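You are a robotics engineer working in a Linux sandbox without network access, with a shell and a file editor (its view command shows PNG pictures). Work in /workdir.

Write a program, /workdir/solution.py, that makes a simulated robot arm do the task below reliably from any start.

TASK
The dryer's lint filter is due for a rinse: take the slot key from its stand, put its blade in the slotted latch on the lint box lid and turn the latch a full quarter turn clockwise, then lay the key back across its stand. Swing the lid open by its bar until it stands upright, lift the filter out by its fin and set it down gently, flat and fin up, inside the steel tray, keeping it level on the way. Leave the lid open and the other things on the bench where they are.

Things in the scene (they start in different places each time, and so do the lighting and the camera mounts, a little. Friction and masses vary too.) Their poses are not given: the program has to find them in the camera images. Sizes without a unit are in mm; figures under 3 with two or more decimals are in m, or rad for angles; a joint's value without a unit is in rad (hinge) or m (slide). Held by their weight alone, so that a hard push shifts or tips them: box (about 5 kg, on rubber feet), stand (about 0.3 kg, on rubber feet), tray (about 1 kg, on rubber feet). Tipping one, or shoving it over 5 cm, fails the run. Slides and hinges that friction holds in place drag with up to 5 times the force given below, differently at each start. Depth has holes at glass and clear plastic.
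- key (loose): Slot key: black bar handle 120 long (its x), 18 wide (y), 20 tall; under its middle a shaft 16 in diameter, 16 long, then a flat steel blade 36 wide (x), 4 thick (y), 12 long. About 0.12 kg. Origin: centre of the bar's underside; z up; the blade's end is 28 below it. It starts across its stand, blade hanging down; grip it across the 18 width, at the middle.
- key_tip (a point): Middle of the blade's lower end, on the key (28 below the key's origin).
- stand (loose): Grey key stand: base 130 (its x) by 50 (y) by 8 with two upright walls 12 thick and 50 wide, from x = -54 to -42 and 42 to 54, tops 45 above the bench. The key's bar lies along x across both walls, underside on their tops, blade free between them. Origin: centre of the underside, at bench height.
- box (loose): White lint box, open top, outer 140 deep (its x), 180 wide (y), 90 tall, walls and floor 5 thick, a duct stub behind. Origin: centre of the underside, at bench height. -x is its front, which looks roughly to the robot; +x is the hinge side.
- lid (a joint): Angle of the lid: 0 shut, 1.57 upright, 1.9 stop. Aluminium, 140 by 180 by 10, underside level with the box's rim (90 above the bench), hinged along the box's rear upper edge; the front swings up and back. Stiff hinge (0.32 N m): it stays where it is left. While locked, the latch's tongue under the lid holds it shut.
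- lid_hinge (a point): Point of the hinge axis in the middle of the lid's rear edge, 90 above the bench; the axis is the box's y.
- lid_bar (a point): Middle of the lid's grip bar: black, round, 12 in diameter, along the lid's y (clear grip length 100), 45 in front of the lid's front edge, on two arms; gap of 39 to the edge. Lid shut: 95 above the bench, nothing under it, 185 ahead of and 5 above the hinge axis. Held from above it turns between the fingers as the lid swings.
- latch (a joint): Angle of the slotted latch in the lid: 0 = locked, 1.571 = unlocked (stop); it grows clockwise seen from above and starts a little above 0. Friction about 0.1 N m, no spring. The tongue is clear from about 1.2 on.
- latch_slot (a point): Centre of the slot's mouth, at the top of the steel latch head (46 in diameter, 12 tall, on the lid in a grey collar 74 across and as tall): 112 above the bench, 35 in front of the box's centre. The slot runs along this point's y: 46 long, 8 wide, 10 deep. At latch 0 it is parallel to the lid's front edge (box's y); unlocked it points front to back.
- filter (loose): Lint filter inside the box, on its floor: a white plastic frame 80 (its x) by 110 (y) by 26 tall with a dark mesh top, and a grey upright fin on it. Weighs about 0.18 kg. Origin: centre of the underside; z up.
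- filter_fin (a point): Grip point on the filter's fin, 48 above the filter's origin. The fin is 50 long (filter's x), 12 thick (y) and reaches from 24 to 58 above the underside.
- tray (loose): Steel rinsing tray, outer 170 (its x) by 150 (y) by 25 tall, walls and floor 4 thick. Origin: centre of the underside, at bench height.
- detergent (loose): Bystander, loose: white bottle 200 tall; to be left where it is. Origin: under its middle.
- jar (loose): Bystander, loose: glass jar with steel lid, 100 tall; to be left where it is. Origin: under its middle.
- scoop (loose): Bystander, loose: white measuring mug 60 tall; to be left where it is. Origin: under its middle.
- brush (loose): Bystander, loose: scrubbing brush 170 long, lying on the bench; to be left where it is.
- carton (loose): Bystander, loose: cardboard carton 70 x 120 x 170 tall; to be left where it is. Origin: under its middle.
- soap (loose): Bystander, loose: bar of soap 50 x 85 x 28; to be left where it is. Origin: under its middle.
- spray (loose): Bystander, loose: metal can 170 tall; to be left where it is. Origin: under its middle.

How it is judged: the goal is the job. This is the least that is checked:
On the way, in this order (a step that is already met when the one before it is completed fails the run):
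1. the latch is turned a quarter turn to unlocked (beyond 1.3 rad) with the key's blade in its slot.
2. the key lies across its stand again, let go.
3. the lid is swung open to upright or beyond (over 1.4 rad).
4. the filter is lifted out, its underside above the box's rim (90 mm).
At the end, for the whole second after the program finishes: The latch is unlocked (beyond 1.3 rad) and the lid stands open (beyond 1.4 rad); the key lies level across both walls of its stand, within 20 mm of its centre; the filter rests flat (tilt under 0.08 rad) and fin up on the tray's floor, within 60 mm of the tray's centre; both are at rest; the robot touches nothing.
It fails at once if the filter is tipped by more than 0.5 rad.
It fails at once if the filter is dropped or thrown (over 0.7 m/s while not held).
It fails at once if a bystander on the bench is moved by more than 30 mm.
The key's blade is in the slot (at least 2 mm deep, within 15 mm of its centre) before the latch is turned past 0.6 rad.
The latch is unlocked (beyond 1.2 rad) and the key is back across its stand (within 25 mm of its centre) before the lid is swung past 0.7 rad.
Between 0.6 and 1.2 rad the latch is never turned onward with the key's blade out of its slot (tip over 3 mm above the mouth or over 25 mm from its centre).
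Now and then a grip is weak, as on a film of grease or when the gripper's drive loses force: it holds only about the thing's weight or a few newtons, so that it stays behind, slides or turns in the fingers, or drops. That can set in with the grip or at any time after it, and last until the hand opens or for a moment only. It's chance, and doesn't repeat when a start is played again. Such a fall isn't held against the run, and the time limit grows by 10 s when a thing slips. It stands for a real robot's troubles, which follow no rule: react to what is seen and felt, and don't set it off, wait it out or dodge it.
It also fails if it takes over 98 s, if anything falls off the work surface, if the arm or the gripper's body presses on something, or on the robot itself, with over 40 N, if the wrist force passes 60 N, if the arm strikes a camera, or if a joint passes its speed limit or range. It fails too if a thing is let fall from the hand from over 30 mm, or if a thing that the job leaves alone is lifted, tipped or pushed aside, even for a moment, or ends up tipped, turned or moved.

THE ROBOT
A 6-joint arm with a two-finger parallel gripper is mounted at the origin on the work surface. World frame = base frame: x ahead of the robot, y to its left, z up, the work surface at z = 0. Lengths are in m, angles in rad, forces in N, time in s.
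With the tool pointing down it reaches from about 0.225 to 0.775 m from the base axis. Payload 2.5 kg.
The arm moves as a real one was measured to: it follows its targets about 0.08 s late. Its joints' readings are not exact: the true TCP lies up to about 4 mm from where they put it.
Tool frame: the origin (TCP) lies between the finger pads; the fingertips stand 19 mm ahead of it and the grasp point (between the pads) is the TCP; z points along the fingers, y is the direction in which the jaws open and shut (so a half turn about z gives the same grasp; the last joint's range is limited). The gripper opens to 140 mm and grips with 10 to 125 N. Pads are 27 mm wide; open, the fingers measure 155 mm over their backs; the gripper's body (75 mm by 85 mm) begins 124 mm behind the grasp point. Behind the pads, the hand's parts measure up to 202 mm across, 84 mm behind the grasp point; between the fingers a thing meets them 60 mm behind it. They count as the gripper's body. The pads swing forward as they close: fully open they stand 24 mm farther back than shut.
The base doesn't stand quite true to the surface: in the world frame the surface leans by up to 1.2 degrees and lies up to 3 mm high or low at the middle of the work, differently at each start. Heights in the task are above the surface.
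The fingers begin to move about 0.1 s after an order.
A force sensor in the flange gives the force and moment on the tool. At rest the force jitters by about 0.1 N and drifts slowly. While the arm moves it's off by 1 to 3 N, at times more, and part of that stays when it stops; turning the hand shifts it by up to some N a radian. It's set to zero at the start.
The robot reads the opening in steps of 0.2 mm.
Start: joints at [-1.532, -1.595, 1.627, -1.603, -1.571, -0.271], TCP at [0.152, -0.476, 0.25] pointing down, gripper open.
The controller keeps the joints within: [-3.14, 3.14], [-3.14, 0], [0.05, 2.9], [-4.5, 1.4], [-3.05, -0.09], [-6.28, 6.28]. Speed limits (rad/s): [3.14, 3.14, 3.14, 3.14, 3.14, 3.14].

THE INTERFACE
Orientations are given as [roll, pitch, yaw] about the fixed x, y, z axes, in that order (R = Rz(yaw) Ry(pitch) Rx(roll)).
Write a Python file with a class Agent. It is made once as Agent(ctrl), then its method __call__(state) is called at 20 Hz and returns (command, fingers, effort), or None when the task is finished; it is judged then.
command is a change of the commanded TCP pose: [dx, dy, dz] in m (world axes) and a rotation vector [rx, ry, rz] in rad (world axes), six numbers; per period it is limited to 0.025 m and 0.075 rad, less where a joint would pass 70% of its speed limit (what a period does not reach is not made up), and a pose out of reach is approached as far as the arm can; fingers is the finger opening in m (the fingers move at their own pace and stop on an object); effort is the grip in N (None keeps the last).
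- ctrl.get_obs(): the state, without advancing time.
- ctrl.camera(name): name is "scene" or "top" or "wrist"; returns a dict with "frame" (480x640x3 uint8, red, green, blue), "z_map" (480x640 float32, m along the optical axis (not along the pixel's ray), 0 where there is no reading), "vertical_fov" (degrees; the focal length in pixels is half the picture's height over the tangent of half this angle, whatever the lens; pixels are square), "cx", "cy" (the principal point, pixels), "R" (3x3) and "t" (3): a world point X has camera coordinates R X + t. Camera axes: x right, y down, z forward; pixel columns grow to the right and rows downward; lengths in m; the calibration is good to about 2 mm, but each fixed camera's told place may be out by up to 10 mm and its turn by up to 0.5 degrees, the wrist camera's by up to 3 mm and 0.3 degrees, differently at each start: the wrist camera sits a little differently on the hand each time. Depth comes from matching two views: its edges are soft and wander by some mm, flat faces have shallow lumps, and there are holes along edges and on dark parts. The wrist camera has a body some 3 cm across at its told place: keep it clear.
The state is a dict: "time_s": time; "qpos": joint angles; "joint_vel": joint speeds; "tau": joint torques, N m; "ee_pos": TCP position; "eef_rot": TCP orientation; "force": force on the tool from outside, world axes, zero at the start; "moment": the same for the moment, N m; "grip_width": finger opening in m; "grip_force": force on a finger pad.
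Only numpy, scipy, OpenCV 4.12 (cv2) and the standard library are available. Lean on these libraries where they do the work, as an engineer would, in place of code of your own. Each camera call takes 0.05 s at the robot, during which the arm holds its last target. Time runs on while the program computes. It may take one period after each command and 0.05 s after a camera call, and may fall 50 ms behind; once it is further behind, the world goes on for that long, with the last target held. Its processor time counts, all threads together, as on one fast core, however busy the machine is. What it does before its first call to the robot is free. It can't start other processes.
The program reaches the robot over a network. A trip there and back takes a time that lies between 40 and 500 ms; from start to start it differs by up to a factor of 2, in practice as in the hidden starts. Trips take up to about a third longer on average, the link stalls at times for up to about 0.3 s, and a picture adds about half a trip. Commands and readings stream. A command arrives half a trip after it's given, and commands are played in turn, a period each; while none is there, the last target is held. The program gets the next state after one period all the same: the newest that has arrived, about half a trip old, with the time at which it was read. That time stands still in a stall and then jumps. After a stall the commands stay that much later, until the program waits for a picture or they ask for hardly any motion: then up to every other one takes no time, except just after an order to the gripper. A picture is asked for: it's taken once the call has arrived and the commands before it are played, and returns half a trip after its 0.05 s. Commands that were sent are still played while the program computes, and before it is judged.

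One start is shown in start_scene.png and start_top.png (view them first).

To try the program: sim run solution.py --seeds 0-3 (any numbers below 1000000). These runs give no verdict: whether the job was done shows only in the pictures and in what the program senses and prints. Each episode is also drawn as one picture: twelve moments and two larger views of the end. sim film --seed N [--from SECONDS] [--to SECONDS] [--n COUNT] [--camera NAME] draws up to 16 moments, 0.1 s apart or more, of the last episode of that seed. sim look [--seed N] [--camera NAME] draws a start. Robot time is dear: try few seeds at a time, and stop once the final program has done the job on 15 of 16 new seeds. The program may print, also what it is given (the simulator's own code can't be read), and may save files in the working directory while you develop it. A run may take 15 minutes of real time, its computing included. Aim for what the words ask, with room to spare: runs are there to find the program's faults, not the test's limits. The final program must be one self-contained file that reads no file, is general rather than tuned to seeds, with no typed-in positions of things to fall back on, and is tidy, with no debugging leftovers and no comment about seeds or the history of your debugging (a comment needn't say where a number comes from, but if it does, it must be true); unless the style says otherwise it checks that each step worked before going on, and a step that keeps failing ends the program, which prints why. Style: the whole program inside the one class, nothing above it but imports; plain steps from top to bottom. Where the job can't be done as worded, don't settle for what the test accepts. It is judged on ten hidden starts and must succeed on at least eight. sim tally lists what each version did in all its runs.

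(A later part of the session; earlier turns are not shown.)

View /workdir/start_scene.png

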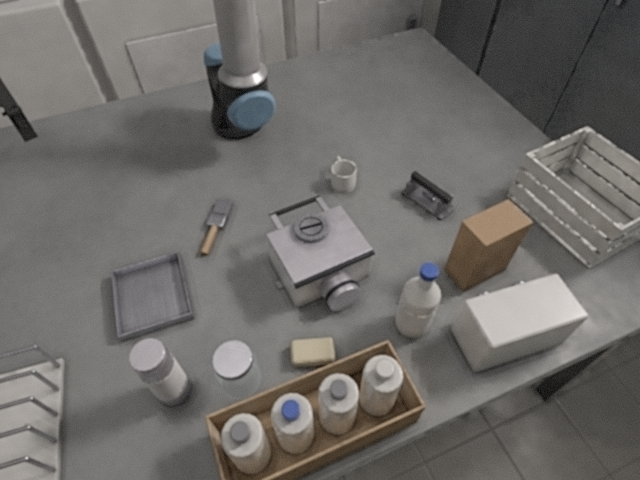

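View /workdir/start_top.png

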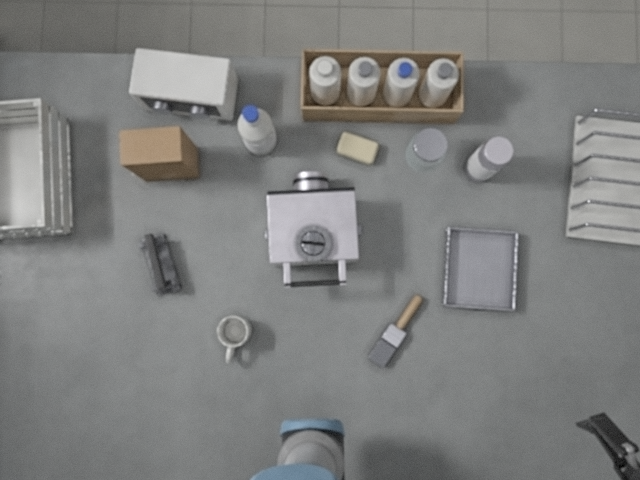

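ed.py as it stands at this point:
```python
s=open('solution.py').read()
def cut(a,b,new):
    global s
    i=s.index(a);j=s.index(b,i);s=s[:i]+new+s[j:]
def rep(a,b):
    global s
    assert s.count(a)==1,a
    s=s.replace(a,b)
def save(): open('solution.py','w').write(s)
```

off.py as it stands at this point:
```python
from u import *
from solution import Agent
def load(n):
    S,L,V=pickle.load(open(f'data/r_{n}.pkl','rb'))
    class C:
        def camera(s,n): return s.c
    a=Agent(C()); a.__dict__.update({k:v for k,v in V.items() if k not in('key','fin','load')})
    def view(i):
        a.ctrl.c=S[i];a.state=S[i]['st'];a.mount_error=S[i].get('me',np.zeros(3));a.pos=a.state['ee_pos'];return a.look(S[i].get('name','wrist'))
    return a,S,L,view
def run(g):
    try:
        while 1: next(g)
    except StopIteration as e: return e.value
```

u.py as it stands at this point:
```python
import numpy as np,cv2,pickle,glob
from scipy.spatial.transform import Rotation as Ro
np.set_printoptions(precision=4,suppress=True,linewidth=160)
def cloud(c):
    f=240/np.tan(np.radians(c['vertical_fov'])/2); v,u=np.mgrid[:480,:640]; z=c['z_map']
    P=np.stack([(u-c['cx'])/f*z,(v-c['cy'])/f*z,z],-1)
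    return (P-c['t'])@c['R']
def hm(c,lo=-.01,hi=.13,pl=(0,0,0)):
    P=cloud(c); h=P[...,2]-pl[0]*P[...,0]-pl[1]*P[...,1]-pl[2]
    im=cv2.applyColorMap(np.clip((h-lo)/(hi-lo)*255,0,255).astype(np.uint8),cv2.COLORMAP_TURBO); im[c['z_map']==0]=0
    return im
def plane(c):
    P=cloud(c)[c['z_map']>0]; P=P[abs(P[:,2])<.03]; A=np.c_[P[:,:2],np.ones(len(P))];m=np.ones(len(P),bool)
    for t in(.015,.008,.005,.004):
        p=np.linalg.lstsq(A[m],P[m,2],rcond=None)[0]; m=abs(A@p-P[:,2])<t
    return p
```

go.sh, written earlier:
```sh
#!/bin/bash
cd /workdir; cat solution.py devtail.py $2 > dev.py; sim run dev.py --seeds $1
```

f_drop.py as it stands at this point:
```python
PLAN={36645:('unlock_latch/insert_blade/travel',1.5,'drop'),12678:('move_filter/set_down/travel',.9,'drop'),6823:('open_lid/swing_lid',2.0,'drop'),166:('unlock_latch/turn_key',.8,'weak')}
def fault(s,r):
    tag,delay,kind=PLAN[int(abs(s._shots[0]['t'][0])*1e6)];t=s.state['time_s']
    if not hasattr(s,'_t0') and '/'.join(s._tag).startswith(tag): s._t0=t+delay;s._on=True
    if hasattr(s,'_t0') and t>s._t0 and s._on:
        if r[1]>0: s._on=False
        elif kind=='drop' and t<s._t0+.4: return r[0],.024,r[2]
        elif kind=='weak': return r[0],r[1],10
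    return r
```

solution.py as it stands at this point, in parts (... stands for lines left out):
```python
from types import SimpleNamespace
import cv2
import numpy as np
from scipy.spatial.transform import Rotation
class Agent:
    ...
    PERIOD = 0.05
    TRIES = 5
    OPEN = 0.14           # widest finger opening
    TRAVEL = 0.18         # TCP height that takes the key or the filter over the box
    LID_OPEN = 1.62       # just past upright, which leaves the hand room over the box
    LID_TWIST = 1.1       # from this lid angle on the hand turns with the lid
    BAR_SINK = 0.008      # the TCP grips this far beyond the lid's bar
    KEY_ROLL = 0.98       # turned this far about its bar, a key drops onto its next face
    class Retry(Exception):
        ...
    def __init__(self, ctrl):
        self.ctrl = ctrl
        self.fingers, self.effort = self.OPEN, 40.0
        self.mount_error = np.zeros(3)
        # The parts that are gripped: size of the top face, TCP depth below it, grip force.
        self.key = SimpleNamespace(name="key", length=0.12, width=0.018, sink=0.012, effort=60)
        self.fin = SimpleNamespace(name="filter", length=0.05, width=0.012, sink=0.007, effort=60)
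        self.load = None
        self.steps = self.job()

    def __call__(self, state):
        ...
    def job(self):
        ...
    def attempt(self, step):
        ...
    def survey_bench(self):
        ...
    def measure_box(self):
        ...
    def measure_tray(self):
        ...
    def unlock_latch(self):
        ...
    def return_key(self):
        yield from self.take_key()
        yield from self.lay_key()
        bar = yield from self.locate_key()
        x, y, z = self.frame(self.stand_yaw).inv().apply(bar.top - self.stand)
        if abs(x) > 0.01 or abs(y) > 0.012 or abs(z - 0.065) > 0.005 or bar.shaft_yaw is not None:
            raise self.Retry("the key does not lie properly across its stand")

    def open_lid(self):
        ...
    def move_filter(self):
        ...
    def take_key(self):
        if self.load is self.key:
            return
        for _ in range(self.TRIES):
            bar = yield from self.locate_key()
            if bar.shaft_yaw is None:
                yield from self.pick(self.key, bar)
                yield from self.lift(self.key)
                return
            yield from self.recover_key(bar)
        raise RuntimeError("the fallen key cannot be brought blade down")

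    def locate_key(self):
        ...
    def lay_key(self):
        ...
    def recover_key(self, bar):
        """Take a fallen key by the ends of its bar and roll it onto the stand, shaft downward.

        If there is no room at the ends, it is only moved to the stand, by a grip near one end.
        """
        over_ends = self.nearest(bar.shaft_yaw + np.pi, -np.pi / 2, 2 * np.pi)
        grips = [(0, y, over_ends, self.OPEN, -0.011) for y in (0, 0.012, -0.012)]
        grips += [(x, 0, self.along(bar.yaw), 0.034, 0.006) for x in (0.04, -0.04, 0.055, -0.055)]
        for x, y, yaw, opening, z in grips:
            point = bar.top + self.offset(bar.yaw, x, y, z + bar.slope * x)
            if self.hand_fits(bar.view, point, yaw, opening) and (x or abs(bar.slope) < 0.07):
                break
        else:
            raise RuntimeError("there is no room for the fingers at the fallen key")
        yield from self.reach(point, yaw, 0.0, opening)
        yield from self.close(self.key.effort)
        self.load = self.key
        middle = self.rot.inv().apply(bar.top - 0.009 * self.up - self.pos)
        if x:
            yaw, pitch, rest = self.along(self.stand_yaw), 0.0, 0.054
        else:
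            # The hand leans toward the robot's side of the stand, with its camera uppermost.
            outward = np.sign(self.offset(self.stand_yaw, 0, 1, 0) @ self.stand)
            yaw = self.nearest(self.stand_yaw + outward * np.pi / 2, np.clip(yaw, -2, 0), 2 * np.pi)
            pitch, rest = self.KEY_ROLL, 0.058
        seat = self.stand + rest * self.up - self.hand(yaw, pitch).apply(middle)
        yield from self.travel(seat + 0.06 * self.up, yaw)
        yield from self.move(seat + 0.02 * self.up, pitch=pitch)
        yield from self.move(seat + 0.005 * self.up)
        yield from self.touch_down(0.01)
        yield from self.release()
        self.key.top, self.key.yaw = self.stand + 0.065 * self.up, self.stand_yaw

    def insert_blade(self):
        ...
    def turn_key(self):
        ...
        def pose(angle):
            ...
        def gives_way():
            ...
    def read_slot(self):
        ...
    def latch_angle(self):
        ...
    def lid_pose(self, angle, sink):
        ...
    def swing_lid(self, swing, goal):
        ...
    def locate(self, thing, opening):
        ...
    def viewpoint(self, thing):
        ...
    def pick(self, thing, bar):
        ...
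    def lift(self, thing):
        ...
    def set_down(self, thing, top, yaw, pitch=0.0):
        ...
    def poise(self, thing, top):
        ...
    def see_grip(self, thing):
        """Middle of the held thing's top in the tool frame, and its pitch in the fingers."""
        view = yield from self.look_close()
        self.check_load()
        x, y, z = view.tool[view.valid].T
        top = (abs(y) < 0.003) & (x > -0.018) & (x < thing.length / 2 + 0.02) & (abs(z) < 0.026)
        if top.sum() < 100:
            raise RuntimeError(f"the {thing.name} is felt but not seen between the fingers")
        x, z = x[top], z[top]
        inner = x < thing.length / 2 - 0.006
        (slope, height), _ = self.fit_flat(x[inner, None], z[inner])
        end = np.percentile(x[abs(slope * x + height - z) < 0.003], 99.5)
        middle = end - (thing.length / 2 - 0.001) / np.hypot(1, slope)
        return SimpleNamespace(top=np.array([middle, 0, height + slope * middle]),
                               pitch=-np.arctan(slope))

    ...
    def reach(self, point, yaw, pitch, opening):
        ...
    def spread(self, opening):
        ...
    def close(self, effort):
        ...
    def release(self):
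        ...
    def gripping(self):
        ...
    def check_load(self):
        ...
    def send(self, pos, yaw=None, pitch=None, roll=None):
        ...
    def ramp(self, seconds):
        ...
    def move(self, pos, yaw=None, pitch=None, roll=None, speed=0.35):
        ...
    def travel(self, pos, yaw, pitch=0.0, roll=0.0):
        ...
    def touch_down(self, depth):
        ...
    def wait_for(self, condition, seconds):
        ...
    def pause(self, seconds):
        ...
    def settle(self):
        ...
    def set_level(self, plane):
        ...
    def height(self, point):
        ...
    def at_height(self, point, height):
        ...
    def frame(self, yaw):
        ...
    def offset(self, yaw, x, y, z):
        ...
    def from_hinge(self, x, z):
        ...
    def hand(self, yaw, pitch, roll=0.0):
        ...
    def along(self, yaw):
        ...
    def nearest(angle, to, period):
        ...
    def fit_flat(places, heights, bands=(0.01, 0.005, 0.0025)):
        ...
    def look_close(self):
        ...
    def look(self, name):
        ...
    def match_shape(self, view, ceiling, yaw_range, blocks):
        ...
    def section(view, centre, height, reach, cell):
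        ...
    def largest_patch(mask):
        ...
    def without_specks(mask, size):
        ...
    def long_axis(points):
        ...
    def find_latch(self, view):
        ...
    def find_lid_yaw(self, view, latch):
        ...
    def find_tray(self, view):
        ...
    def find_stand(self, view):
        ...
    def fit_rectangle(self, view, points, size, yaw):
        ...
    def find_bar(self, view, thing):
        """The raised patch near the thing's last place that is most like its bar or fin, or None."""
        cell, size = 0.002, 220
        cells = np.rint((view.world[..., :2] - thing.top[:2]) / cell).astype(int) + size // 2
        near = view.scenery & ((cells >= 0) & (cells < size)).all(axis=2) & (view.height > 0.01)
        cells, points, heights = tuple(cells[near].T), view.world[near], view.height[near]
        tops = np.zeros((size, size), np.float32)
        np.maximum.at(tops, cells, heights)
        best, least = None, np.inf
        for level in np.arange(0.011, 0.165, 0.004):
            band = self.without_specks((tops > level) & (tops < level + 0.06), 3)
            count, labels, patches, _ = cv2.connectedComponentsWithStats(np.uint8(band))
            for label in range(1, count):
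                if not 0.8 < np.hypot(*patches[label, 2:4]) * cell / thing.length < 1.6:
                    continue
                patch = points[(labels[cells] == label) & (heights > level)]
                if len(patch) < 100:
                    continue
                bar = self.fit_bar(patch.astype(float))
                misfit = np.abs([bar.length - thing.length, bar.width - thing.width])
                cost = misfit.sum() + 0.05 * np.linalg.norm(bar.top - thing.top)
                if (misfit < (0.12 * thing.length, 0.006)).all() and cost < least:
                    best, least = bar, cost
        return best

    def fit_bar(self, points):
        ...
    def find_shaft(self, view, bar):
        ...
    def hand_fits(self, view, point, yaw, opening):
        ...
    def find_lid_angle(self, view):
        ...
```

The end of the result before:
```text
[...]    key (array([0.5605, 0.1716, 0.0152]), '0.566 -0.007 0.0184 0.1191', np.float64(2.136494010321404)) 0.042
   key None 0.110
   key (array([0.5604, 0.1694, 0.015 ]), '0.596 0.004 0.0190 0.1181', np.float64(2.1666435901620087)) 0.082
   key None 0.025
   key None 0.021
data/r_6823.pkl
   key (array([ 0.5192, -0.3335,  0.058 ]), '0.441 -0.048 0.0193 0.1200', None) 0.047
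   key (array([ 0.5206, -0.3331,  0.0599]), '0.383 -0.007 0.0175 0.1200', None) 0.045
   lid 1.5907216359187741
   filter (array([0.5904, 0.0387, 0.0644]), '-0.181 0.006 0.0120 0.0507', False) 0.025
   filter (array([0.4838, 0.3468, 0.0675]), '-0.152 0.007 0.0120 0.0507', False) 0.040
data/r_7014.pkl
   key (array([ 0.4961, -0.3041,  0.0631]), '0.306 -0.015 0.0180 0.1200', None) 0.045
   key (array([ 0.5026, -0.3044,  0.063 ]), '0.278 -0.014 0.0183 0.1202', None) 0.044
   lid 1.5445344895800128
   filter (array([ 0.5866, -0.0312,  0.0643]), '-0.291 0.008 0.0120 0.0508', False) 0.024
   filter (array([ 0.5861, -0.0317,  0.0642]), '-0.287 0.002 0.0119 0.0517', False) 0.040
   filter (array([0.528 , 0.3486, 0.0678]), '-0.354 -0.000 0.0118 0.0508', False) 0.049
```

```bash
cd /workdir; python3 - <<'E'
from ed import *
rep("        best, least = None, np.inf\n","        on_top = heights > cv2.dilate(tops, np.ones((3, 3)))[cells] - 0.004\n        best, least = None, np.inf\n")
rep("(labels[cells] == label) & (heights > level)]","(labels[cells] == label) & on_top]")
save()
E
python3 -c "
from off import *
for f in sorted(glob.glob('data/r_*')):
    a,S,L,view=load(f[7:-4])
    for i,c in enumerate(S):
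        if 'locate' in c['tag']:
            th=a.key if 'locate_key' in c['tag'] else a.fin;v=view(i);th.top=a.pos-[0,0,.06];b=a.find_bar(v,th)
            print(b and '%.1f %.3f %.0fx%.0f'%(1e3*(b.top[2]-v.plane@np.r_[b.top[:2],1]),b.slope,b.width*1e3,b.length*1e3),end=' | ')
    print()
"
cat > f_drop.py <<'E'
PLAN={36645:('unlock_latch/insert_blade/travel',1.5,.4),3358:('return_key/lay_key/set_down/travel',.9,.4),6823:('open_lid/swing_lid',1.3,1.0),166:('unlock_latch/turn_key',1.1,9)}
def fault(s,r):
    tag,delay,dur=PLAN[int(abs(s._shots[0]['t'][0])*1e6)];t=s.state['time_s']
    if not hasattr(s,'_t0') and '/'.join(s._tag).startswith(tag): s._t0=t+delay;s._on=True
    if hasattr(s,'_t0') and t>s._t0 and s._on:
        if r[1]>0: s._on=False
        elif t<s._t0+dur: return r[0],.024,r[2]
    return r
E
./go.sh 8,4,7,5 f_drop.py | grep -v "find_st\|lid_yaw"
```

```text
64.9 0.001 17x119 | 64.9 0.002 17x117 | 62.9 -0.004 12x51 | 72.1 0.056 12x50 | 72.3 0.047 13x51 | 62.0 -0.001 12x51 | 
65.0 -0.002 17x119 | 65.1 -0.002 17x118 | 62.8 -0.000 12x51 | 61.9 0.007 12x51 | 
65.2 -0.002 17x120 | 65.2 -0.004 17x119 | 63.2 -0.000 12x50 | 62.2 0.000 12x51 | 
65.0 -0.004 17x118 | 65.0 -0.003 17x118 | 63.1 0.003 11x50 | 62.1 0.004 12x50 | 
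65.1 0.004 17x119 | 65.1 0.004 17x120 | 65.1 0.005 17x120 | 63.1 0.001 12x51 | 62.2 0.001 12x51 | 
65.5 -0.002 18x119 | 65.5 -0.003 17x121 | 63.3 -0.000 12x50 | 62.4 0.006 13x50 | 
65.4 -0.003 17x119 | 65.4 -0.004 18x120 | 63.3 0.001 12x49 | 62.3 0.007 12x51 | 
65.1 0.004 17x119 | 17.7 -0.007 18x118 | None | 17.5 0.004 19x118 | None | None | 
65.2 -0.000 17x119 | 65.2 -0.001 17x119 | 63.0 0.005 12x51 | 62.0 0.008 12x51 | 
65.3 -0.003 17x119 | 65.2 -0.001 17x119 | 62.9 0.008 12x51 | 62.9 0.001 12x52 | 62.1 -0.000 12x51 | 
seed 8: ran (94.07 s, 0.57 s of it while the program computed)
  peaks (forces smoothed over 0.04 s; joint_speed as a share of its limit): {'wrist_N': 17.31, 'joint_speed': 0.54}
  printed:
    4.6 find_latch [0.5359 0.0438 0.1101] -1.4852
    7.0 find_latch [0.5366 0.0417 0.1101] -1.4885
    9.3 find_tray [ 0.4652 -0.3315 -0.0006] -0.1735
    13.5 find_bar top=[0.5266 0.3241 0.0631] yaw=-0.1829 slope=0.0050 width=0.0171 length=0.1186
    13.5 find_shaft None
    16.4 see_grip top=[-0.0001  0.     -0.0121] pitch=-0.0051
    19.4 s, unlock_latch: the key slipped out of the fingers
    20.9 find_bar top=[0.5611 0.1693 0.0153] yaw=0.5146 slope=-0.0021 width=0.0186 length=0.1186
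    22.7 find_bar top=[0.5611 0.17   0.0156] yaw=0.5362 slope=0.0015 width=0.0188 length=0.1190
    22.7 find_shaft 2.1069
    22.7 hand_fits False
    22.7 hand_fits False
    22.7 hand_fits False
    22.7 hand_fits False
    22.7 hand_fits False
    22.7 hand_fits True
    31.5 find_bar top=[0.5308 0.3198 0.0611] yaw=-0.1636 slope=0.0051 width=0.0192 length=0.1181
    31.5 find_shaft 1.4072
    31.5 hand_fits True
    46.4 find_bar top=[0.5287 0.3072 0.0632] yaw=-0.1625 slope=0.0066 width=0.0173 length=0.1181
    46.4 find_shaft None
    49.2 see_grip top=[-0.0008  0.     -0.012 ] pitch=-0.0027
    52.5 see_grip top=[-0.0006  0.     -0.012 ] pitch=-0.0047
    55.4 see_grip top=[-0.0006  0.     -0.012 ] pitch=-0.0050
    60.5 see_grip top=[-0.0007  0.     -0.012 ] pitch=-0.0022
    61.8 find_latch [0.5351 0.0419 0.1103] -3.0263
    64.0 see_grip top=[-0.0007  0.     -0.0121] pitch=-0.0045
    67.1 find_bar top=[0.5305 0.3204 0.0631] yaw=-0.1617 slope=0.0052 width=0.0173 length=0.1185
    67.1 find_shaft None
    81.0 find_lid_angle 1.6012
    82.5 find_bar top=[0.5728 0.0496 0.061 ] yaw=0.1861 slope=0.0020 width=0.0117 length=0.0505
    85.3 see_grip top=[ 0.0002  0.     -0.0072] pitch=0.0023
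    89.5 see_grip top=[ 0.0005  0.     -0.0073] pitch=0.0008
    92.5 find_bar top=[ 0.4665 -0.3315  0.0615] yaw=-0.1577 slope=0.0011 width=0.0118 length=0.0505
    Done.
    file 36645 mount [0.0013 0.0009 0.    ]
seed 4: ran (82.77 s, 0.57 s of it while the program computed)
  peaks (forces smoothed over 0.04 s; joint_speed as a share of its limit): {'wrist_N': 44.97, 'joint_speed': 0.42}
  printed:
    4.6 find_latch [0.567  0.006  0.1098] -1.9889
    6.9 find_latch [0.5669 0.0056 0.1099] -1.9875
    9.0 find_tray [ 0.5081  0.3187 -0.0024] -0.0192
    12.9 find_bar top=[ 0.5309 -0.324   0.0651] yaw=-0.3429 slope=-0.0031 width=0.0175 length=0.1189
    12.9 find_shaft None
    15.6 see_grip top=[ 0.      0.     -0.0124] pitch=0.0053
    18.1 s, unlock_latch: the key slips in the fingers
    18.9 find_bar top=[ 0.5306 -0.3242  0.0652] yaw=-0.3390 slope=-0.0036 width=0.0179 length=0.1189
    18.9 find_shaft None
    21.8 see_grip top=[-0.0002  0.     -0.0122] pitch=0.0036
    24.5 see_grip top=[-0.0007  0.     -0.0122] pitch=0.0052
    27.4 see_grip top=[-0.0004  0.     -0.0123] pitch=0.0007
    31.7 see_grip top=[-0.0004  0.     -0.0122] pitch=0.0027
    33.0 find_latch [0.5666 0.0054 0.1103] -3.3374
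    34.9 s, return_key: the key slipped out of the fingers
    36.0 find_bar top=[ 0.5335 -0.2156  0.0168] yaw=-0.2931 slope=-0.0026 width=0.0192 length=0.1192
    37.5 find_bar top=[ 0.5338 -0.215   0.017 ] yaw=-0.2885 slope=-0.0048 width=0.0199 length=0.1191
    37.5 find_shaft 1.2823
    37.5 hand_fits True
    49.8 find_bar top=[ 0.5322 -0.3148  0.065 ] yaw=-0.3926 slope=-0.0023 width=0.0175 length=0.1186
    49.8 find_shaft None
    52.6 see_grip top=[-0.0003  0.     -0.0123] pitch=0.0043
    53.6 see_grip top=[-0.0008  0.     -0.0123] pitch=0.0050
    56.6 find_bar top=[ 0.5282 -0.3278  0.0652] yaw=-0.3904 slope=-0.0039 width=0.0171 length=0.1186
    56.6 find_shaft None
    70.3 find_lid_angle 1.6066
    71.9 find_bar top=[ 0.6071 -0.01    0.0608] yaw=-0.1504 slope=-0.0004 width=0.0121 length=0.0510
    74.5 see_grip top=[-0.0001  0.     -0.0073] pitch=0.0024
    78.5 see_grip top=[-0.0001  0.     -0.0074] pitch=0.0007
    81.2 find_bar top=[0.5091 0.3186 0.06  ] yaw=-0.0043 slope=0.0073 width=0.0117 length=0.0507
    Done.
    file 3358 mount [0.0002 0.0002 0.    ]
seed 7: ran (58.29 s, 0.51 s of it while the program computed)
  peaks (forces smoothed over 0.04 s; joint_speed as a share of its limit): {'wrist_N': 16.5, 'joint_speed': 0.42}
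  printed:
    4.5 find_latch [0.5491 0.0406 0.1131] -1.7294
    6.7 find_latch [0.5488 0.039  0.113 ] -1.7293
    8.8 find_tray [0.4839 0.3483 0.0057] -0.1594
    13.1 find_bar top=[ 0.5191 -0.3335  0.0602] yaw=0.4378 slope=-0.0008 width=0.0170 length=0.1191
    13.1 find_shaft None
    15.8 see_grip top=[-0.0005  0.     -0.0119] pitch=0.0005
    18.5 see_grip top=[-0.0006  0.     -0.0119] pitch=-0.0007
    21.3 see_grip top=[-0.0005  0.     -0.0119] pitch=-0.0007
    25.7 see_grip top=[-0.0004  0.     -0.012 ] pitch=0.0022
    26.9 find_latch [0.5483 0.0398 0.1135] -3.2651
    29.9 see_grip top=[-0.0006  0.     -0.0119] pitch=0.0001
    32.7 find_bar top=[ 0.5198 -0.3333  0.0601] yaw=0.3875 slope=0.0002 width=0.0167 length=0.1190
    32.7 find_shaft None
    46.3 find_lid_angle 1.5618
    47.7 find_bar top=[0.5904 0.0385 0.0645] yaw=-0.1713 slope=0.0055 width=0.0122 length=0.0505
    50.1 see_grip top=[ 0.0007  0.     -0.007 ] pitch=0.0009
    53.9 see_grip top=[ 0.0008  0.     -0.0069] pitch=-0.0024
    56.8 find_bar top=[0.4844 0.3468 0.0676] yaw=-0.1629 slope=0.0068 width=0.0112 length=0.0508
    Done.
    file 6823 mount [0.0007 0.0009 0.    ]
seed 5: ran (70.17 s, 0.52 s of it while the program computed)
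  peaks (forces smoothed over 0.04 s; joint_speed as a share of its limit): {'wrist_N': 19.64, 'joint_speed': 0.42}
  printed:
    4.4 find_latch [ 0.5649 -0.0169  0.1084] -1.7289
    6.8 find_latch [ 0.563  -0.0143  0.1085] -1.7306
    9.1 find_tray [0.4789 0.3406 0.0027] -0.2794
    13.1 find_bar top=[ 0.4945 -0.3463  0.0559] yaw=0.2441 slope=-0.0020 width=0.0175 length=0.1181
    13.1 find_shaft None
    16.1 see_grip top=[-0.0015  0.     -0.0119] pitch=0.0039
    18.7 see_grip top=[-0.0013  0.     -0.0119] pitch=0.0022
    21.6 see_grip top=[-0.0013  0.     -0.0119] pitch=0.0023
    23.6 s, unlock_latch: the key twisted in the fingers
    24.4 find_bar top=[ 0.5646 -0.0161  0.1463] yaw=0.9154 slope=-0.0006 width=0.0173 length=0.1182
    24.4 find_shaft None
    27.1 see_grip top=[-0.0013  0.     -0.0118] pitch=0.0009
    28.4 find_latch [ 0.565  -0.015   0.1084] -2.1130
    29.6 see_grip top=[-0.0013  0.     -0.0118] pitch=0.0010
    32.4 see_grip top=[-0.0013  0.     -0.0118] pitch=-0.0009
    36.7 see_grip top=[-0.0012  0.     -0.0119] pitch=0.0006
    38.2 find_latch [ 0.5652 -0.0147  0.1089] -3.1180
    41.1 see_grip top=[-0.0014  0.     -0.0119] pitch=0.0002
    44.1 find_bar top=[ 0.494  -0.3495  0.0559] yaw=0.2129 slope=-0.0017 width=0.0174 length=0.1182
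    44.1 find_shaft None
    57.5 find_lid_angle 1.6007
    59.0 find_bar top=[ 0.5991 -0.0156  0.0594] yaw=0.0003 slope=-0.0010 width=0.0118 length=0.0507
    61.6 see_grip top=[ 0.0007  0.     -0.0068] pitch=0.0062
    65.7 see_grip top=[ 0.0006  0.     -0.007 ] pitch=0.0018
    68.6 find_bar top=[0.4796 0.3393 0.0646] yaw=-0.2979 slope=0.0076 width=0.0121 length=0.0500
    Done.
    file 166 mount [-0.0022 -0.0005  0.    ]
seed 4 drawn, picture: /workdir/pics/film_28_4.png
seed 5 drawn, picture: /workdir/pics/film_28_5.png
seed 7 drawn, picture: /workdir/pics/film_28_7.png
seed 8 drawn, picture: /workdir/pics/film_28_8.png
4 run
```

```bash
cd /workdir; python3 pl.py 3358 13 54; sim film --seed 4 --from 38 --to 50 --n 12; cp $(ls -t pics/part* | head -1) f.png; python3 -c "
from u import *
S,L,V=pickle.load(open('data/r_3358.pkl','rb'))
for s,p,f,t in L[::2]:
    if 38.5<s['time_s']<41.5 or 14.7<s['time_s']<16: print(s['time_s'],s['ee_pos'],p[2].round(4),s['force'].round(1),s['grip_width'],round(s['grip_force'],1),t[-30:])"
```

View /workdir/p.png

View /workdir/f.png

```text
picture: /workdir/pics/part_3_4.png
14.7917 [ 0.5307 -0.3241  0.0531] 0.0531 [4.2 6.7 0.4] 0.04508 0.0 lock_latch/take_key/pick/close
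14.9 [ 0.5307 -0.3241  0.0531] 0.0531 [4.2 6.5 0.6] 0.03105 0.0 lock_latch/take_key/pick/close
14.9917 [ 0.5309 -0.3242  0.0533] 0.0531 [3.8 7.  1.6] 0.0161 59.3 atch/take_key/pick/close/pause
15.1 [ 0.5309 -0.3242  0.0533] 0.0537 [4.3 6.7 3. ] 0.0161 59.4 nlock_latch/take_key/lift/move
15.1917 [ 0.5309 -0.3242  0.0533] 0.0577 [4.3 6.6 2.7] 0.0161 59.6 nlock_latch/take_key/lift/move
15.3 [ 0.5306 -0.324   0.0538] 0.0628 [ 4.6  7.  -1.7] 0.01771 12.3 nlock_latch/take_key/lift/move
15.3917 [ 0.5307 -0.3239  0.0571] 0.0651 [ 4.4  6.2 -0.7] 0.01771 11.3 nlock_latch/take_key/lift/move
15.4917 [ 0.5308 -0.324   0.062 ] 0.0651 [ 4.1  6.9 -0.9] 0.01771 11.3 ift/see_grip/look_close/settle
15.6 [ 0.531  -0.324   0.0648] 0.0651 [ 4.1  6.7 -0.3] 0.01771 11.3 ift/see_grip/look_close/settle
15.875 [ 0.5309 -0.3239  0.065 ] 0.0651 [ 4.   6.6 -0.8] 0.01771 11.3 latch/take_key/lift/touch_down
15.975 [ 0.5309 -0.3239  0.065 ] 0.0644 [ 4.1  6.6 -0.7] 0.01771 11.3 latch/take_key/lift/touch_down
38.5583 [ 0.5352 -0.2143  0.1285] 0.1286 [1.9 7.1 0.1] 0.14007 0.0 ake_key/recover_key/reach/move
38.6583 [ 0.5352 -0.2143  0.1286] 0.1286 [ 1.4  6.3 -0.6] 0.14007 0.0 ake_key/recover_key/reach/move
38.7583 [ 0.5352 -0.2142  0.1285] 0.1286 [ 0.7  6.3 -0.2] 0.14007 0.0 ake_key/recover_key/reach/move
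38.85 [ 0.5352 -0.2142  0.1285] 0.1286 [-0.2  4.9  0.1] 0.14007 0.0 ake_key/recover_key/reach/move
38.9583 [ 0.5353 -0.2141  0.1285] 0.1286 [ 0.3  4.3 -0.1] 0.14007 0.0 ake_key/recover_key/reach/move
39.05 [ 0.5353 -0.2141  0.1285] 0.1286 [-0.1  4.2  1.4] 0.14007 0.0 ake_key/recover_key/reach/move
39.1583 [ 0.5353 -0.214   0.1286] 0.1286 [-0.2  4.5 -0. ] 0.14007 0.0 ake_key/recover_key/reach/move
39.25 [ 0.5353 -0.214   0.1285] 0.1286 [-0.6  4.3 -0.3] 0.14007 0.0 ake_key/recover_key/reach/move
39.3583 [ 0.5353 -0.214   0.1286] 0.1286 [-0.8  3.6  0.4] 0.14007 0.0 ake_key/recover_key/reach/move
39.4583 [ 0.5354 -0.2139  0.1286] 0.1286 [-0.5  3.1 -0.1] 0.14007 0.0 ake_key/recover_key/reach/move
39.5583 [ 0.5354 -0.2139  0.1286] 0.1286 [-0.1  2.4  0.2] 0.14007 0.0 ake_key/recover_key/reach/move
39.6583 [ 0.5354 -0.2139  0.1286] 0.1281 [-0.1  2.7  0.1] 0.14007 0.0 ake_key/recover_key/reach/move
39.7583 [ 0.5354 -0.2139  0.1286] 0.1246 [-0.3  2.9  0. ] 0.14007 0.0 ake_key/recover_key/reach/move
39.8583 [ 0.5354 -0.214   0.1279] 0.1177 [-0.2  3.1  0.9] 0.14007 0.0 ake_key/recover_key/reach/move
39.9583 [ 0.5354 -0.214   0.1245] 0.1079 [-0.4  2.6  1. ] 0.14007 0.0 ake_key/recover_key/reach/move
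40.0583 [ 0.5353 -0.2141  0.1178] 0.0958 [-1.2  3.   0.3] 0.14007 0.0 ake_key/recover_key/reach/move
40.1583 [ 0.5352 -0.2142  0.1082] 0.0819 [-0.2  2.3  0.7] 0.14007 0.0 ake_key/recover_key/reach/move
40.1917 [ 0.5351 -0.2142  0.1044] 0.0673 [-0.5  2.7  0.2] 0.14007 0.0 ake_key/recover_key/reach/move
40.3583 [ 0.5345 -0.2142  0.084 ] 0.0526 [-0.4  2.8 -1.4] 0.14007 0.0 ake_key/recover_key/reach/move
40.4583 [ 0.5349 -0.2146  0.0769] 0.0388 [-0.3  1.9  1.1] 0.14007 0.0 ake_key/recover_key/reach/move
40.55 [ 0.5346 -0.2146  0.0642] 0.0266 [ 0.4  2.8 -0.2] 0.14007 0.0 ake_key/recover_key/reach/move
40.6583 [ 0.5342 -0.2147  0.0484] 0.0168 [ 0.1  3.4 -0.3] 0.14007 0.0 ake_key/recover_key/reach/move
40.7583 [ 0.534  -0.2148  0.035 ] 0.01 [0.3 2.8 0.2] 0.14007 0.0 ake_key/recover_key/reach/move
40.8583 [ 0.5338 -0.2149  0.0235] 0.0064 [-0.4  2.2 -0.4] 0.14007 0.0 ake_key/recover_key/reach/move
40.9583 [ 0.5336 -0.215   0.0146] 0.006 [ 0.5  2.9 -0.3] 0.14007 0.0 e_key/recover_key/reach/settle
41.0583 [ 0.5336 -0.2151  0.0088] 0.006 [-0.5  2.6 -0.9] 0.14007 0.0 e_key/recover_key/reach/settle
41.15 [ 0.5335 -0.2151  0.0063] 0.006 [-0.9  2.9 -0.6] 0.14007 0.0 e_key/recover_key/reach/settle
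41.2583 [ 0.5336 -0.2151  0.0059] 0.006 [-0.4  2.3 -0.1] 0.14007 0.0 key/take_key/recover_key/close
41.35 [ 0.5336 -0.2151  0.006 ] 0.006 [-0.5  2.2 -0. ] 0.14007 0.0 key/take_key/recover_key/close
41.45 [ 0.5336 -0.2151  0.006 ] 0.006 [-0.4  2.5 -0.5] 0.13202 0.0 key/take_key/recover_key/close
```

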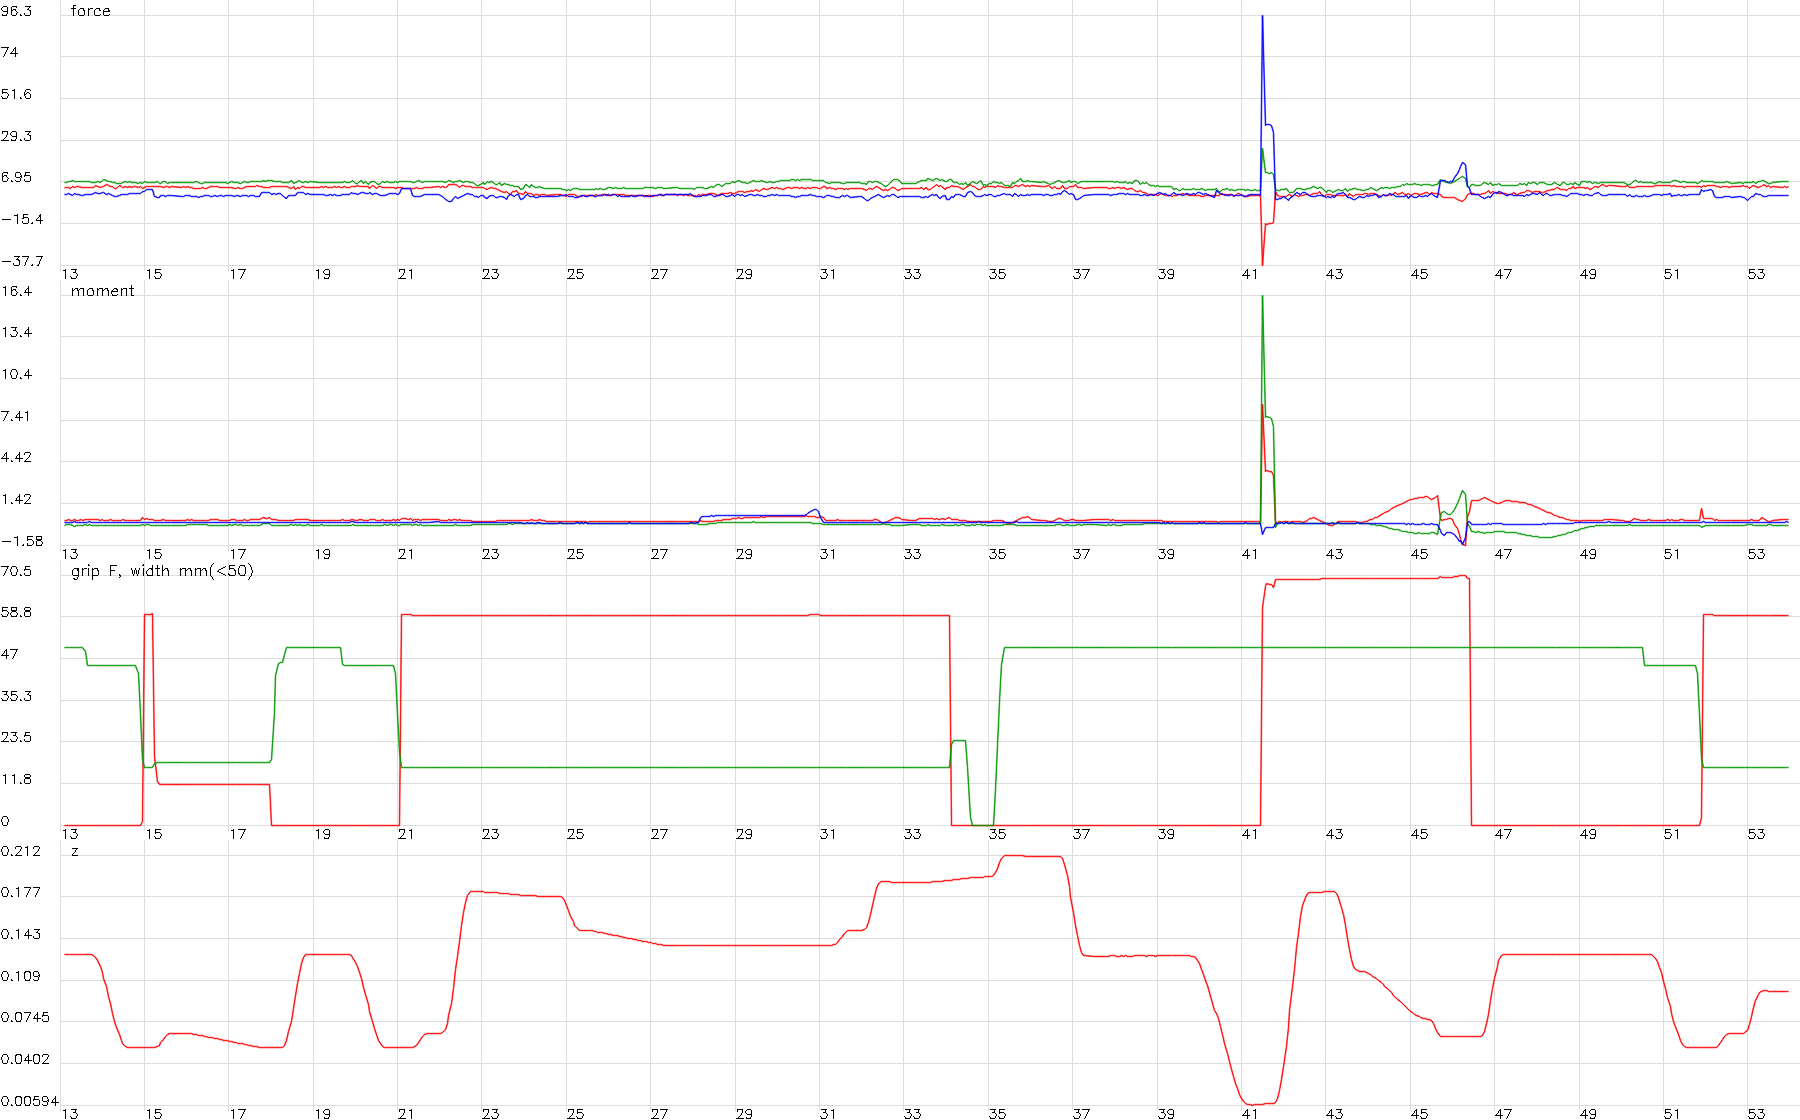

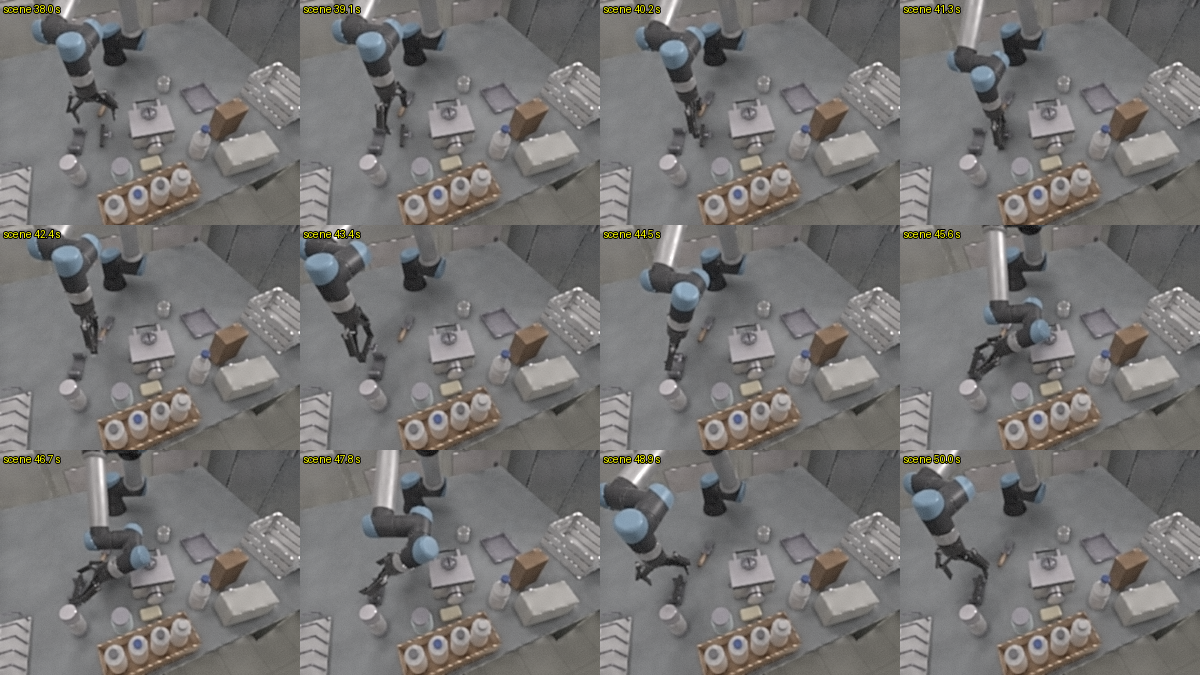

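```bash
cd /workdir; python3 -c "
from off import *
for n in (36645,3358):
    a,S,L,view=load(n)
    for i,(s,p,f,t) in enumerate(L):
        if 'recover_key/close' in t or ('recover_key/touch' in t and i%4==0): print(s['time_s'],(s['ee_pos']-p).round(4),s['force'].round(1),s['grip_width'],round(s['grip_force'],1),t[-20:])
for f in sorted(glob.glob('data/r_*')):
    a,S,L,view=load(f[7:-4]);o={}
    for i in range(1,len(S)):
        w=S[i]['st']['grip_width']
        if w<.09: continue
        v=view(i);x,y,z=v.tool[v.valid].T;m=(abs(x)<.01)&(abs(abs(y)-w/2)<.001)&(z<.025);o[round(w,2)]=round(np.percentile(z[m],99.5)*1e3,1)
    print(f,o)
"
```

```text
24.8333 [-0.0001 -0.     -0.0001] [-2.1  8.   0.4] 0.03404 0.0 ey/recover_key/close
24.8833 [-0.0001 -0.     -0.0001] [-1.9  8.2  0.3] 0.03404 0.0 ey/recover_key/close
24.9333 [-0. -0. -0.] [-2.2  7.8 -0.1] 0.03404 0.0 ey/recover_key/close
24.9917 [-0.  0. -0.] [-1.7  7.9  0.3] 0.03404 0.0 ey/recover_key/close
25.0417 [ 0.  0. -0.] [-1.9  8.1  0.1] 0.03404 0.0 ey/recover_key/close
25.0917 [ 0.  0. -0.] [-1.9  8.   0.1] 0.02415 0.0 ey/recover_key/close
25.1417 [0.0003 0.     0.0004] [-1.2  8.4  0.5] 0.01633 61.0 over_key/close/pause
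25.1833 [0.0002 0.     0.0003] [-2.1  7.9  3.5] 0.01633 61.5 over_key/close/pause
27.9333 [-0.      0.      0.0191] [-0.  11.3 -2.2] 0.01633 61.0 ey/touch_down/settle
28.1417 [0.0002 0.0001 0.007 ] [-0.3 11.2 -1.2] 0.01633 61.0 ey/touch_down/settle
28.3333 [-0.0002 -0.0001 -0.0003] [ 0.5 11.6 -1.4] 0.01633 61.0 cover_key/touch_down
28.5333 [-0.     -0.      0.0012] [ 0.5 11.3 -0.9] 0.01633 61.0 cover_key/touch_down
28.7417 [-0.     -0.      0.0014] [ 0.2 11.1 -1.1] 0.01633 61.0 cover_key/touch_down
28.9417 [-0.     -0.      0.0014] [ 0.7 11.3 -1. ] 0.01633 61.0 cover_key/touch_down
29.1417 [-0.     -0.      0.0014] [ 0.6 11.  -1. ] 0.01633 61.0 cover_key/touch_down
34.6417 [-0.0001 -0.     -0.0001] [-1.4  3.   0. ] 0.14007 0.0 ey/recover_key/close
34.7 [-0.     -0.     -0.0001] [-1.8  3.1  0. ] 0.14007 0.0 ey/recover_key/close
34.75 [-0. -0. -0.] [-1.5  3.2 -0. ] 0.14007 0.0 ey/recover_key/close
34.7917 [-0. -0. -0.] [-1.5  3.2  0.2] 0.14007 0.0 ey/recover_key/close
34.8417 [-0. -0. -0.] [-1.6  3.1  0.1] 0.14007 0.0 ey/recover_key/close
34.8917 [0. 0. 0.] [-1.7  3.2 -0. ] 0.13202 0.0 ey/recover_key/close
34.95 [0.0001 0.     0.0001] [-8.9 -1.3 48.8] 0.11845 36.4 ey/recover_key/close
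34.9917 [0.0005 0.0003 0.0011] [-2.8  2.2 11.6] 0.11684 67.2 over_key/close/pause
35.0417 [0.0005 0.0003 0.001 ] [-2.6  2.4 12.4] 0.11684 67.2 over_key/close/pause
41.3417 [ 0.0001 -0.0001  0.0148] [ 8.7  4.5 -0.3] 0.11661 69.1 ey/touch_down/settle
41.5417 [ 0.     -0.      0.0049] [8.8 5.5 0.2] 0.11661 69.1 ey/touch_down/settle
41.7333 [-0.0001 -0.     -0.0002] [8.3 5.4 0.8] 0.11661 69.1 cover_key/touch_down
41.95 [-0.0001 -0.      0.0012] [8.1 5.2 0.8] 0.11661 69.1 cover_key/touch_down
42.1417 [-0.0001 -0.      0.0016] [8.3 5.2 1.2] 0.11661 69.1 cover_key/touch_down
42.3417 [-0.     -0.      0.0016] [8.1 4.4 1.2] 0.11661 69.1 cover_key/touch_down
42.55 [-0.0001 -0.      0.0015] [8.9 4.5 1. ] 0.11661 69.1 cover_key/touch_down
41.2083 [-0.0001  0.0001 -0.0001] [-0.7  2.5 -0. ] 0.14007 0.0 ey/recover_key/close
41.2583 [-0.      0.     -0.0001] [-0.4  2.3 -0.1] 0.14007 0.0 ey/recover_key/close
41.3083 [-0.  0. -0.] [-0.6  2.5  0.3] 0.14007 0.0 ey/recover_key/close
41.35 [-0.  0. -0.] [-0.5  2.2 -0. ] 0.14007 0.0 ey/recover_key/close
41.4083 [-0.  0. -0.] [-0.5  2.3  0.1] 0.14007 0.0 ey/recover_key/close
41.45 [ 0.  0. -0.] [-0.4  2.5 -0.5] 0.13202 0.0 ey/recover_key/close
41.5083 [-0.0004 -0.      0.0003] [-37.7  24.8  96.3] 0.11891 61.2 over_key/close/pause
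41.5583 [-0.0006  0.0001  0.0013] [-15.7  11.6  37. ] 0.11753000000000001 67.1 over_key/close/pause
45.65 [0.     0.0001 0.0037] [ 0.5  5.2 -1.7] 0.11684 69.5 ey/touch_down/settle
45.8583 [ 0.0001 -0.0002  0.0011] [-1.5  6.4  7.1] 0.11684 69.9 cover_key/touch_down
46.0583 [ 0.0001 -0.0003  0.0024] [-1.6  7.2  9.3] 0.11684 70.0 cover_key/touch_down
data/r_12678.pkl {0.14: np.float32(-7.4), 0.1: np.float32(6.0)}
data/r_166.pkl {0.14: np.float32(-4.3), 0.1: np.float32(7.8)}
data/r_19078.pkl {0.14: np.float32(-7.4), 0.1: np.float32(7.4)}
data/r_20295.pkl {0.14: np.float32(-6.5), 0.1: np.float32(7.1)}
data/r_25565.pkl {0.14: np.float32(-9.0), 0.1: np.float32(3.9)}
data/r_3287.pkl {0.14: np.float32(-7.7), 0.1: np.float32(5.6)}
data/r_3358.pkl {0.14: np.float32(-4.0), 0.1: np.float32(10.0)}
data/r_36645.pkl {0.14: np.float32(-5.8), 0.1: np.float32(5.7)}
data/r_6823.pkl {0.14: np.float32(-7.4), 0.1: np.float32(5.4)}
data/r_7014.pkl {0.14: np.float32(-7.3), 0.1: np.float32(5.9)}
```

```bash
cd /workdir; python3 - <<'E'
from ed import *
rep("self.OPEN, -0.011)","self.OPEN, -0.007)")
rep("""        yield from self.close(self.key.effort)
        self.load = self.key
""","""        self.effort = 40
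        for _ in range(14):  # slowly, because the pads swing toward the bench as they close
            self.fingers -= 0.0016
            yield from self.send(self.pos)
        yield from self.close(self.effort)
        self.load = self.key
""")
rep("seat + 0.005 * self.up)\n        yield from self.touch_down(0.01)","seat + 0.006 * self.up)\n        yield from self.touch_down(0.012)")
rep("        if top.sum() < 100:\n","        if top.sum() < 100:\n            yield from self.pause(0.5)\n            self.check_load()\n")
rep("""        if abs(x) > 0.01 or abs(y) > 0.012 or abs(z - 0.065) > 0.005 or bar.shaft_yaw is not None:
""","""        errors = np.abs([x, y, z - 0.065, self.nearest(bar.yaw - self.stand_yaw, 0, np.pi)])
        if (errors > (0.01, 0.012, 0.005, 0.15)).any() or bar.shaft_yaw is not None:
""")
rep("sink=0.007","sink=0.006")
save()
E
cat > f_drop.py <<'E'
PLAN={3358:('return_key/lay_key/set_down/travel',.9,.4),6823:('open_lid/swing_lid',0,1.15)}
_id=lambda s:int(abs(s._shots[0]['t'][0])*1e6)
def fault(s,r):
    if _id(s) not in PLAN: return r
    tag,delay,dur=PLAN[_id(s)];t=s.state['time_s']
    if not hasattr(s,'_t0') and '/'.join(s._tag).startswith(tag): s._t0=t+delay;s._on=True
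    if hasattr(s,'_t0') and t>s._t0 and s._on:
        if r[1]>0: s._on=False
        elif t<s._t0+dur: return r[0],.024,r[2]
    return r
def gripping(s):
    if _id(s)==25565 and s._tag[:1]==['open_lid'] and s.fingers==0:
        q=s.frame(s.box_yaw).inv().apply(s.pos-s.hinge);a=np.arctan2(q[2],-q[0])
        if (s.lid_angle<.1 and a>.8) or (s.lid_angle<1 and a>1.3): return False
    return _A.gripping(s)
Agent.gripping=gripping
E
cat f_pic.py >> f_drop.py; ./go.sh 4,7,6 f_drop.py | grep -v "find_st\|lid_yaw\|see_grip\|find_latch\|find_tray"
```

```text
seed 4: ran (77.3 s, 0.52 s of it while the program computed)
  peaks (forces smoothed over 0.04 s; joint_speed as a share of its limit): {'wrist_N': 20.67, 'joint_speed': 0.42}
  printed:
    12.8 find_bar top=[ 0.5306 -0.3238  0.0651] yaw=-0.3427 slope=-0.0035 width=0.0178 length=0.1184
    12.8 find_shaft None
    28.9 s, return_key: the key slipped out of the fingers
    30.0 find_bar top=[ 0.5304 -0.2317  0.0169] yaw=-0.3349 slope=-0.0012 width=0.0196 length=0.1194
    31.3 find_bar top=[ 0.5303 -0.231   0.0172] yaw=-0.3300 slope=-0.0027 width=0.0199 length=0.1185
    31.3 find_shaft 1.2408
    31.3 hand_fits True
    44.3 find_bar top=[ 0.5321 -0.3152  0.065 ] yaw=-0.3963 slope=-0.0040 width=0.0171 length=0.1185
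    44.3 find_shaft None
    51.0 find_bar top=[ 0.5285 -0.3282  0.0652] yaw=-0.3859 slope=-0.0043 width=0.0175 length=0.1191
    51.0 find_shaft None
    RIM 1.1 0.7 give [ 0.0543 -1.0984  0.4445]
    RIM 1.62 0.5 give [-0.0669 -1.3015 -0.4519]
    64.9 find_lid_angle 1.6059
    66.4 find_bar top=[ 0.6073 -0.0101  0.0607] yaw=-0.1380 slope=0.0024 width=0.0122 length=0.0511
    75.8 find_bar top=[0.509  0.3191 0.0599] yaw=-0.0232 slope=0.0158 width=0.0123 length=0.0507
    Done.
    file 3358 mount [0.0002 0.0002 0.    ]
seed 7: ran (67.88 s, 0.56 s of it while the program computed)
  peaks (forces smoothed over 0.04 s; joint_speed as a share of its limit): {'wrist_N': 17.48, 'joint_speed': 0.42}
  printed:
    13.0 find_bar top=[ 0.519  -0.3337  0.0602] yaw=0.4322 slope=-0.0012 width=0.0170 length=0.1181
    13.0 find_shaft None
    32.7 find_bar top=[ 0.5199 -0.3337  0.0601] yaw=0.4001 slope=0.0003 width=0.0168 length=0.1187
    32.7 find_shaft None
    RIM 1.1 22.1 give [-1.7645  0.3602  0.4085]
    41.8 find_lid_angle 0.0308
    41.8 s, open_lid: the lid stands at only 0.03 rad
    RIM 1.1 0.0 give [-6.2771 -0.1067  4.4051]
    RIM 1.62 0.9 give [-6.5304 -0.1726  5.3321]
    55.8 find_lid_angle 1.5716
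    57.2 find_bar top=[0.5907 0.0386 0.0645] yaw=-0.1694 slope=0.0005 width=0.0121 length=0.0505
    66.3 find_bar top=[0.4844 0.347  0.0676] yaw=-0.1501 slope=0.0060 width=0.0115 length=0.0508
    Done.
    file 6823 mount [0.0007 0.0009 0.    ]
seed 6: ran (74.53 s, 0.48 s of it while the program computed)
  peaks (forces smoothed over 0.04 s; joint_speed as a share of its limit): {'wrist_N': 25.06, 'joint_speed': 0.55}
  printed:
    12.9 find_bar top=[0.543  0.337  0.0691] yaw=-0.2482 slope=0.0047 width=0.0167 length=0.1186
    12.9 find_shaft None
    32.9 find_bar top=[0.5409 0.3334 0.0691] yaw=-0.1962 slope=0.0035 width=0.0168 length=0.1193
    32.9 find_shaft None
    RIM 1.1 -0.1 give [-0.3603 -0.8211  0.1507]
    43.2 find_lid_angle 0.8022
    43.2 s, open_lid: the lid stands at only 0.80 rad
    RIM 1.1 -0.1 give [-1.9439 -0.2712  2.35  ]
    RIM 1.62 0.0 give [-1.9535 -0.3248  2.2679]
    53.7 find_lid_angle 1.2687
    53.7 s, open_lid: the lid stands at only 1.27 rad
    RIM 1.62 0.6 give [-0.719  -0.3219  1.1234]
    62.5 find_lid_angle 1.6000
    63.8 find_bar top=[ 0.5794 -0.0097  0.0652] yaw=-0.0372 slope=0.0028 width=0.0120 length=0.0504
    73.0 find_bar top=[ 0.5122 -0.3544  0.0643] yaw=0.2516 slope=-0.0018 width=0.0114 length=0.0500
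    Done.
    file 25565 mount [ 0.0006 -0.0008  0.    ]
seed 4 drawn, picture: /workdir/pics/film_31_4.png
seed 6 drawn, picture: /workdir/pics/film_31_6.png
seed 7 drawn, picture: /workdir/pics/film_31_7.png
3 run
```

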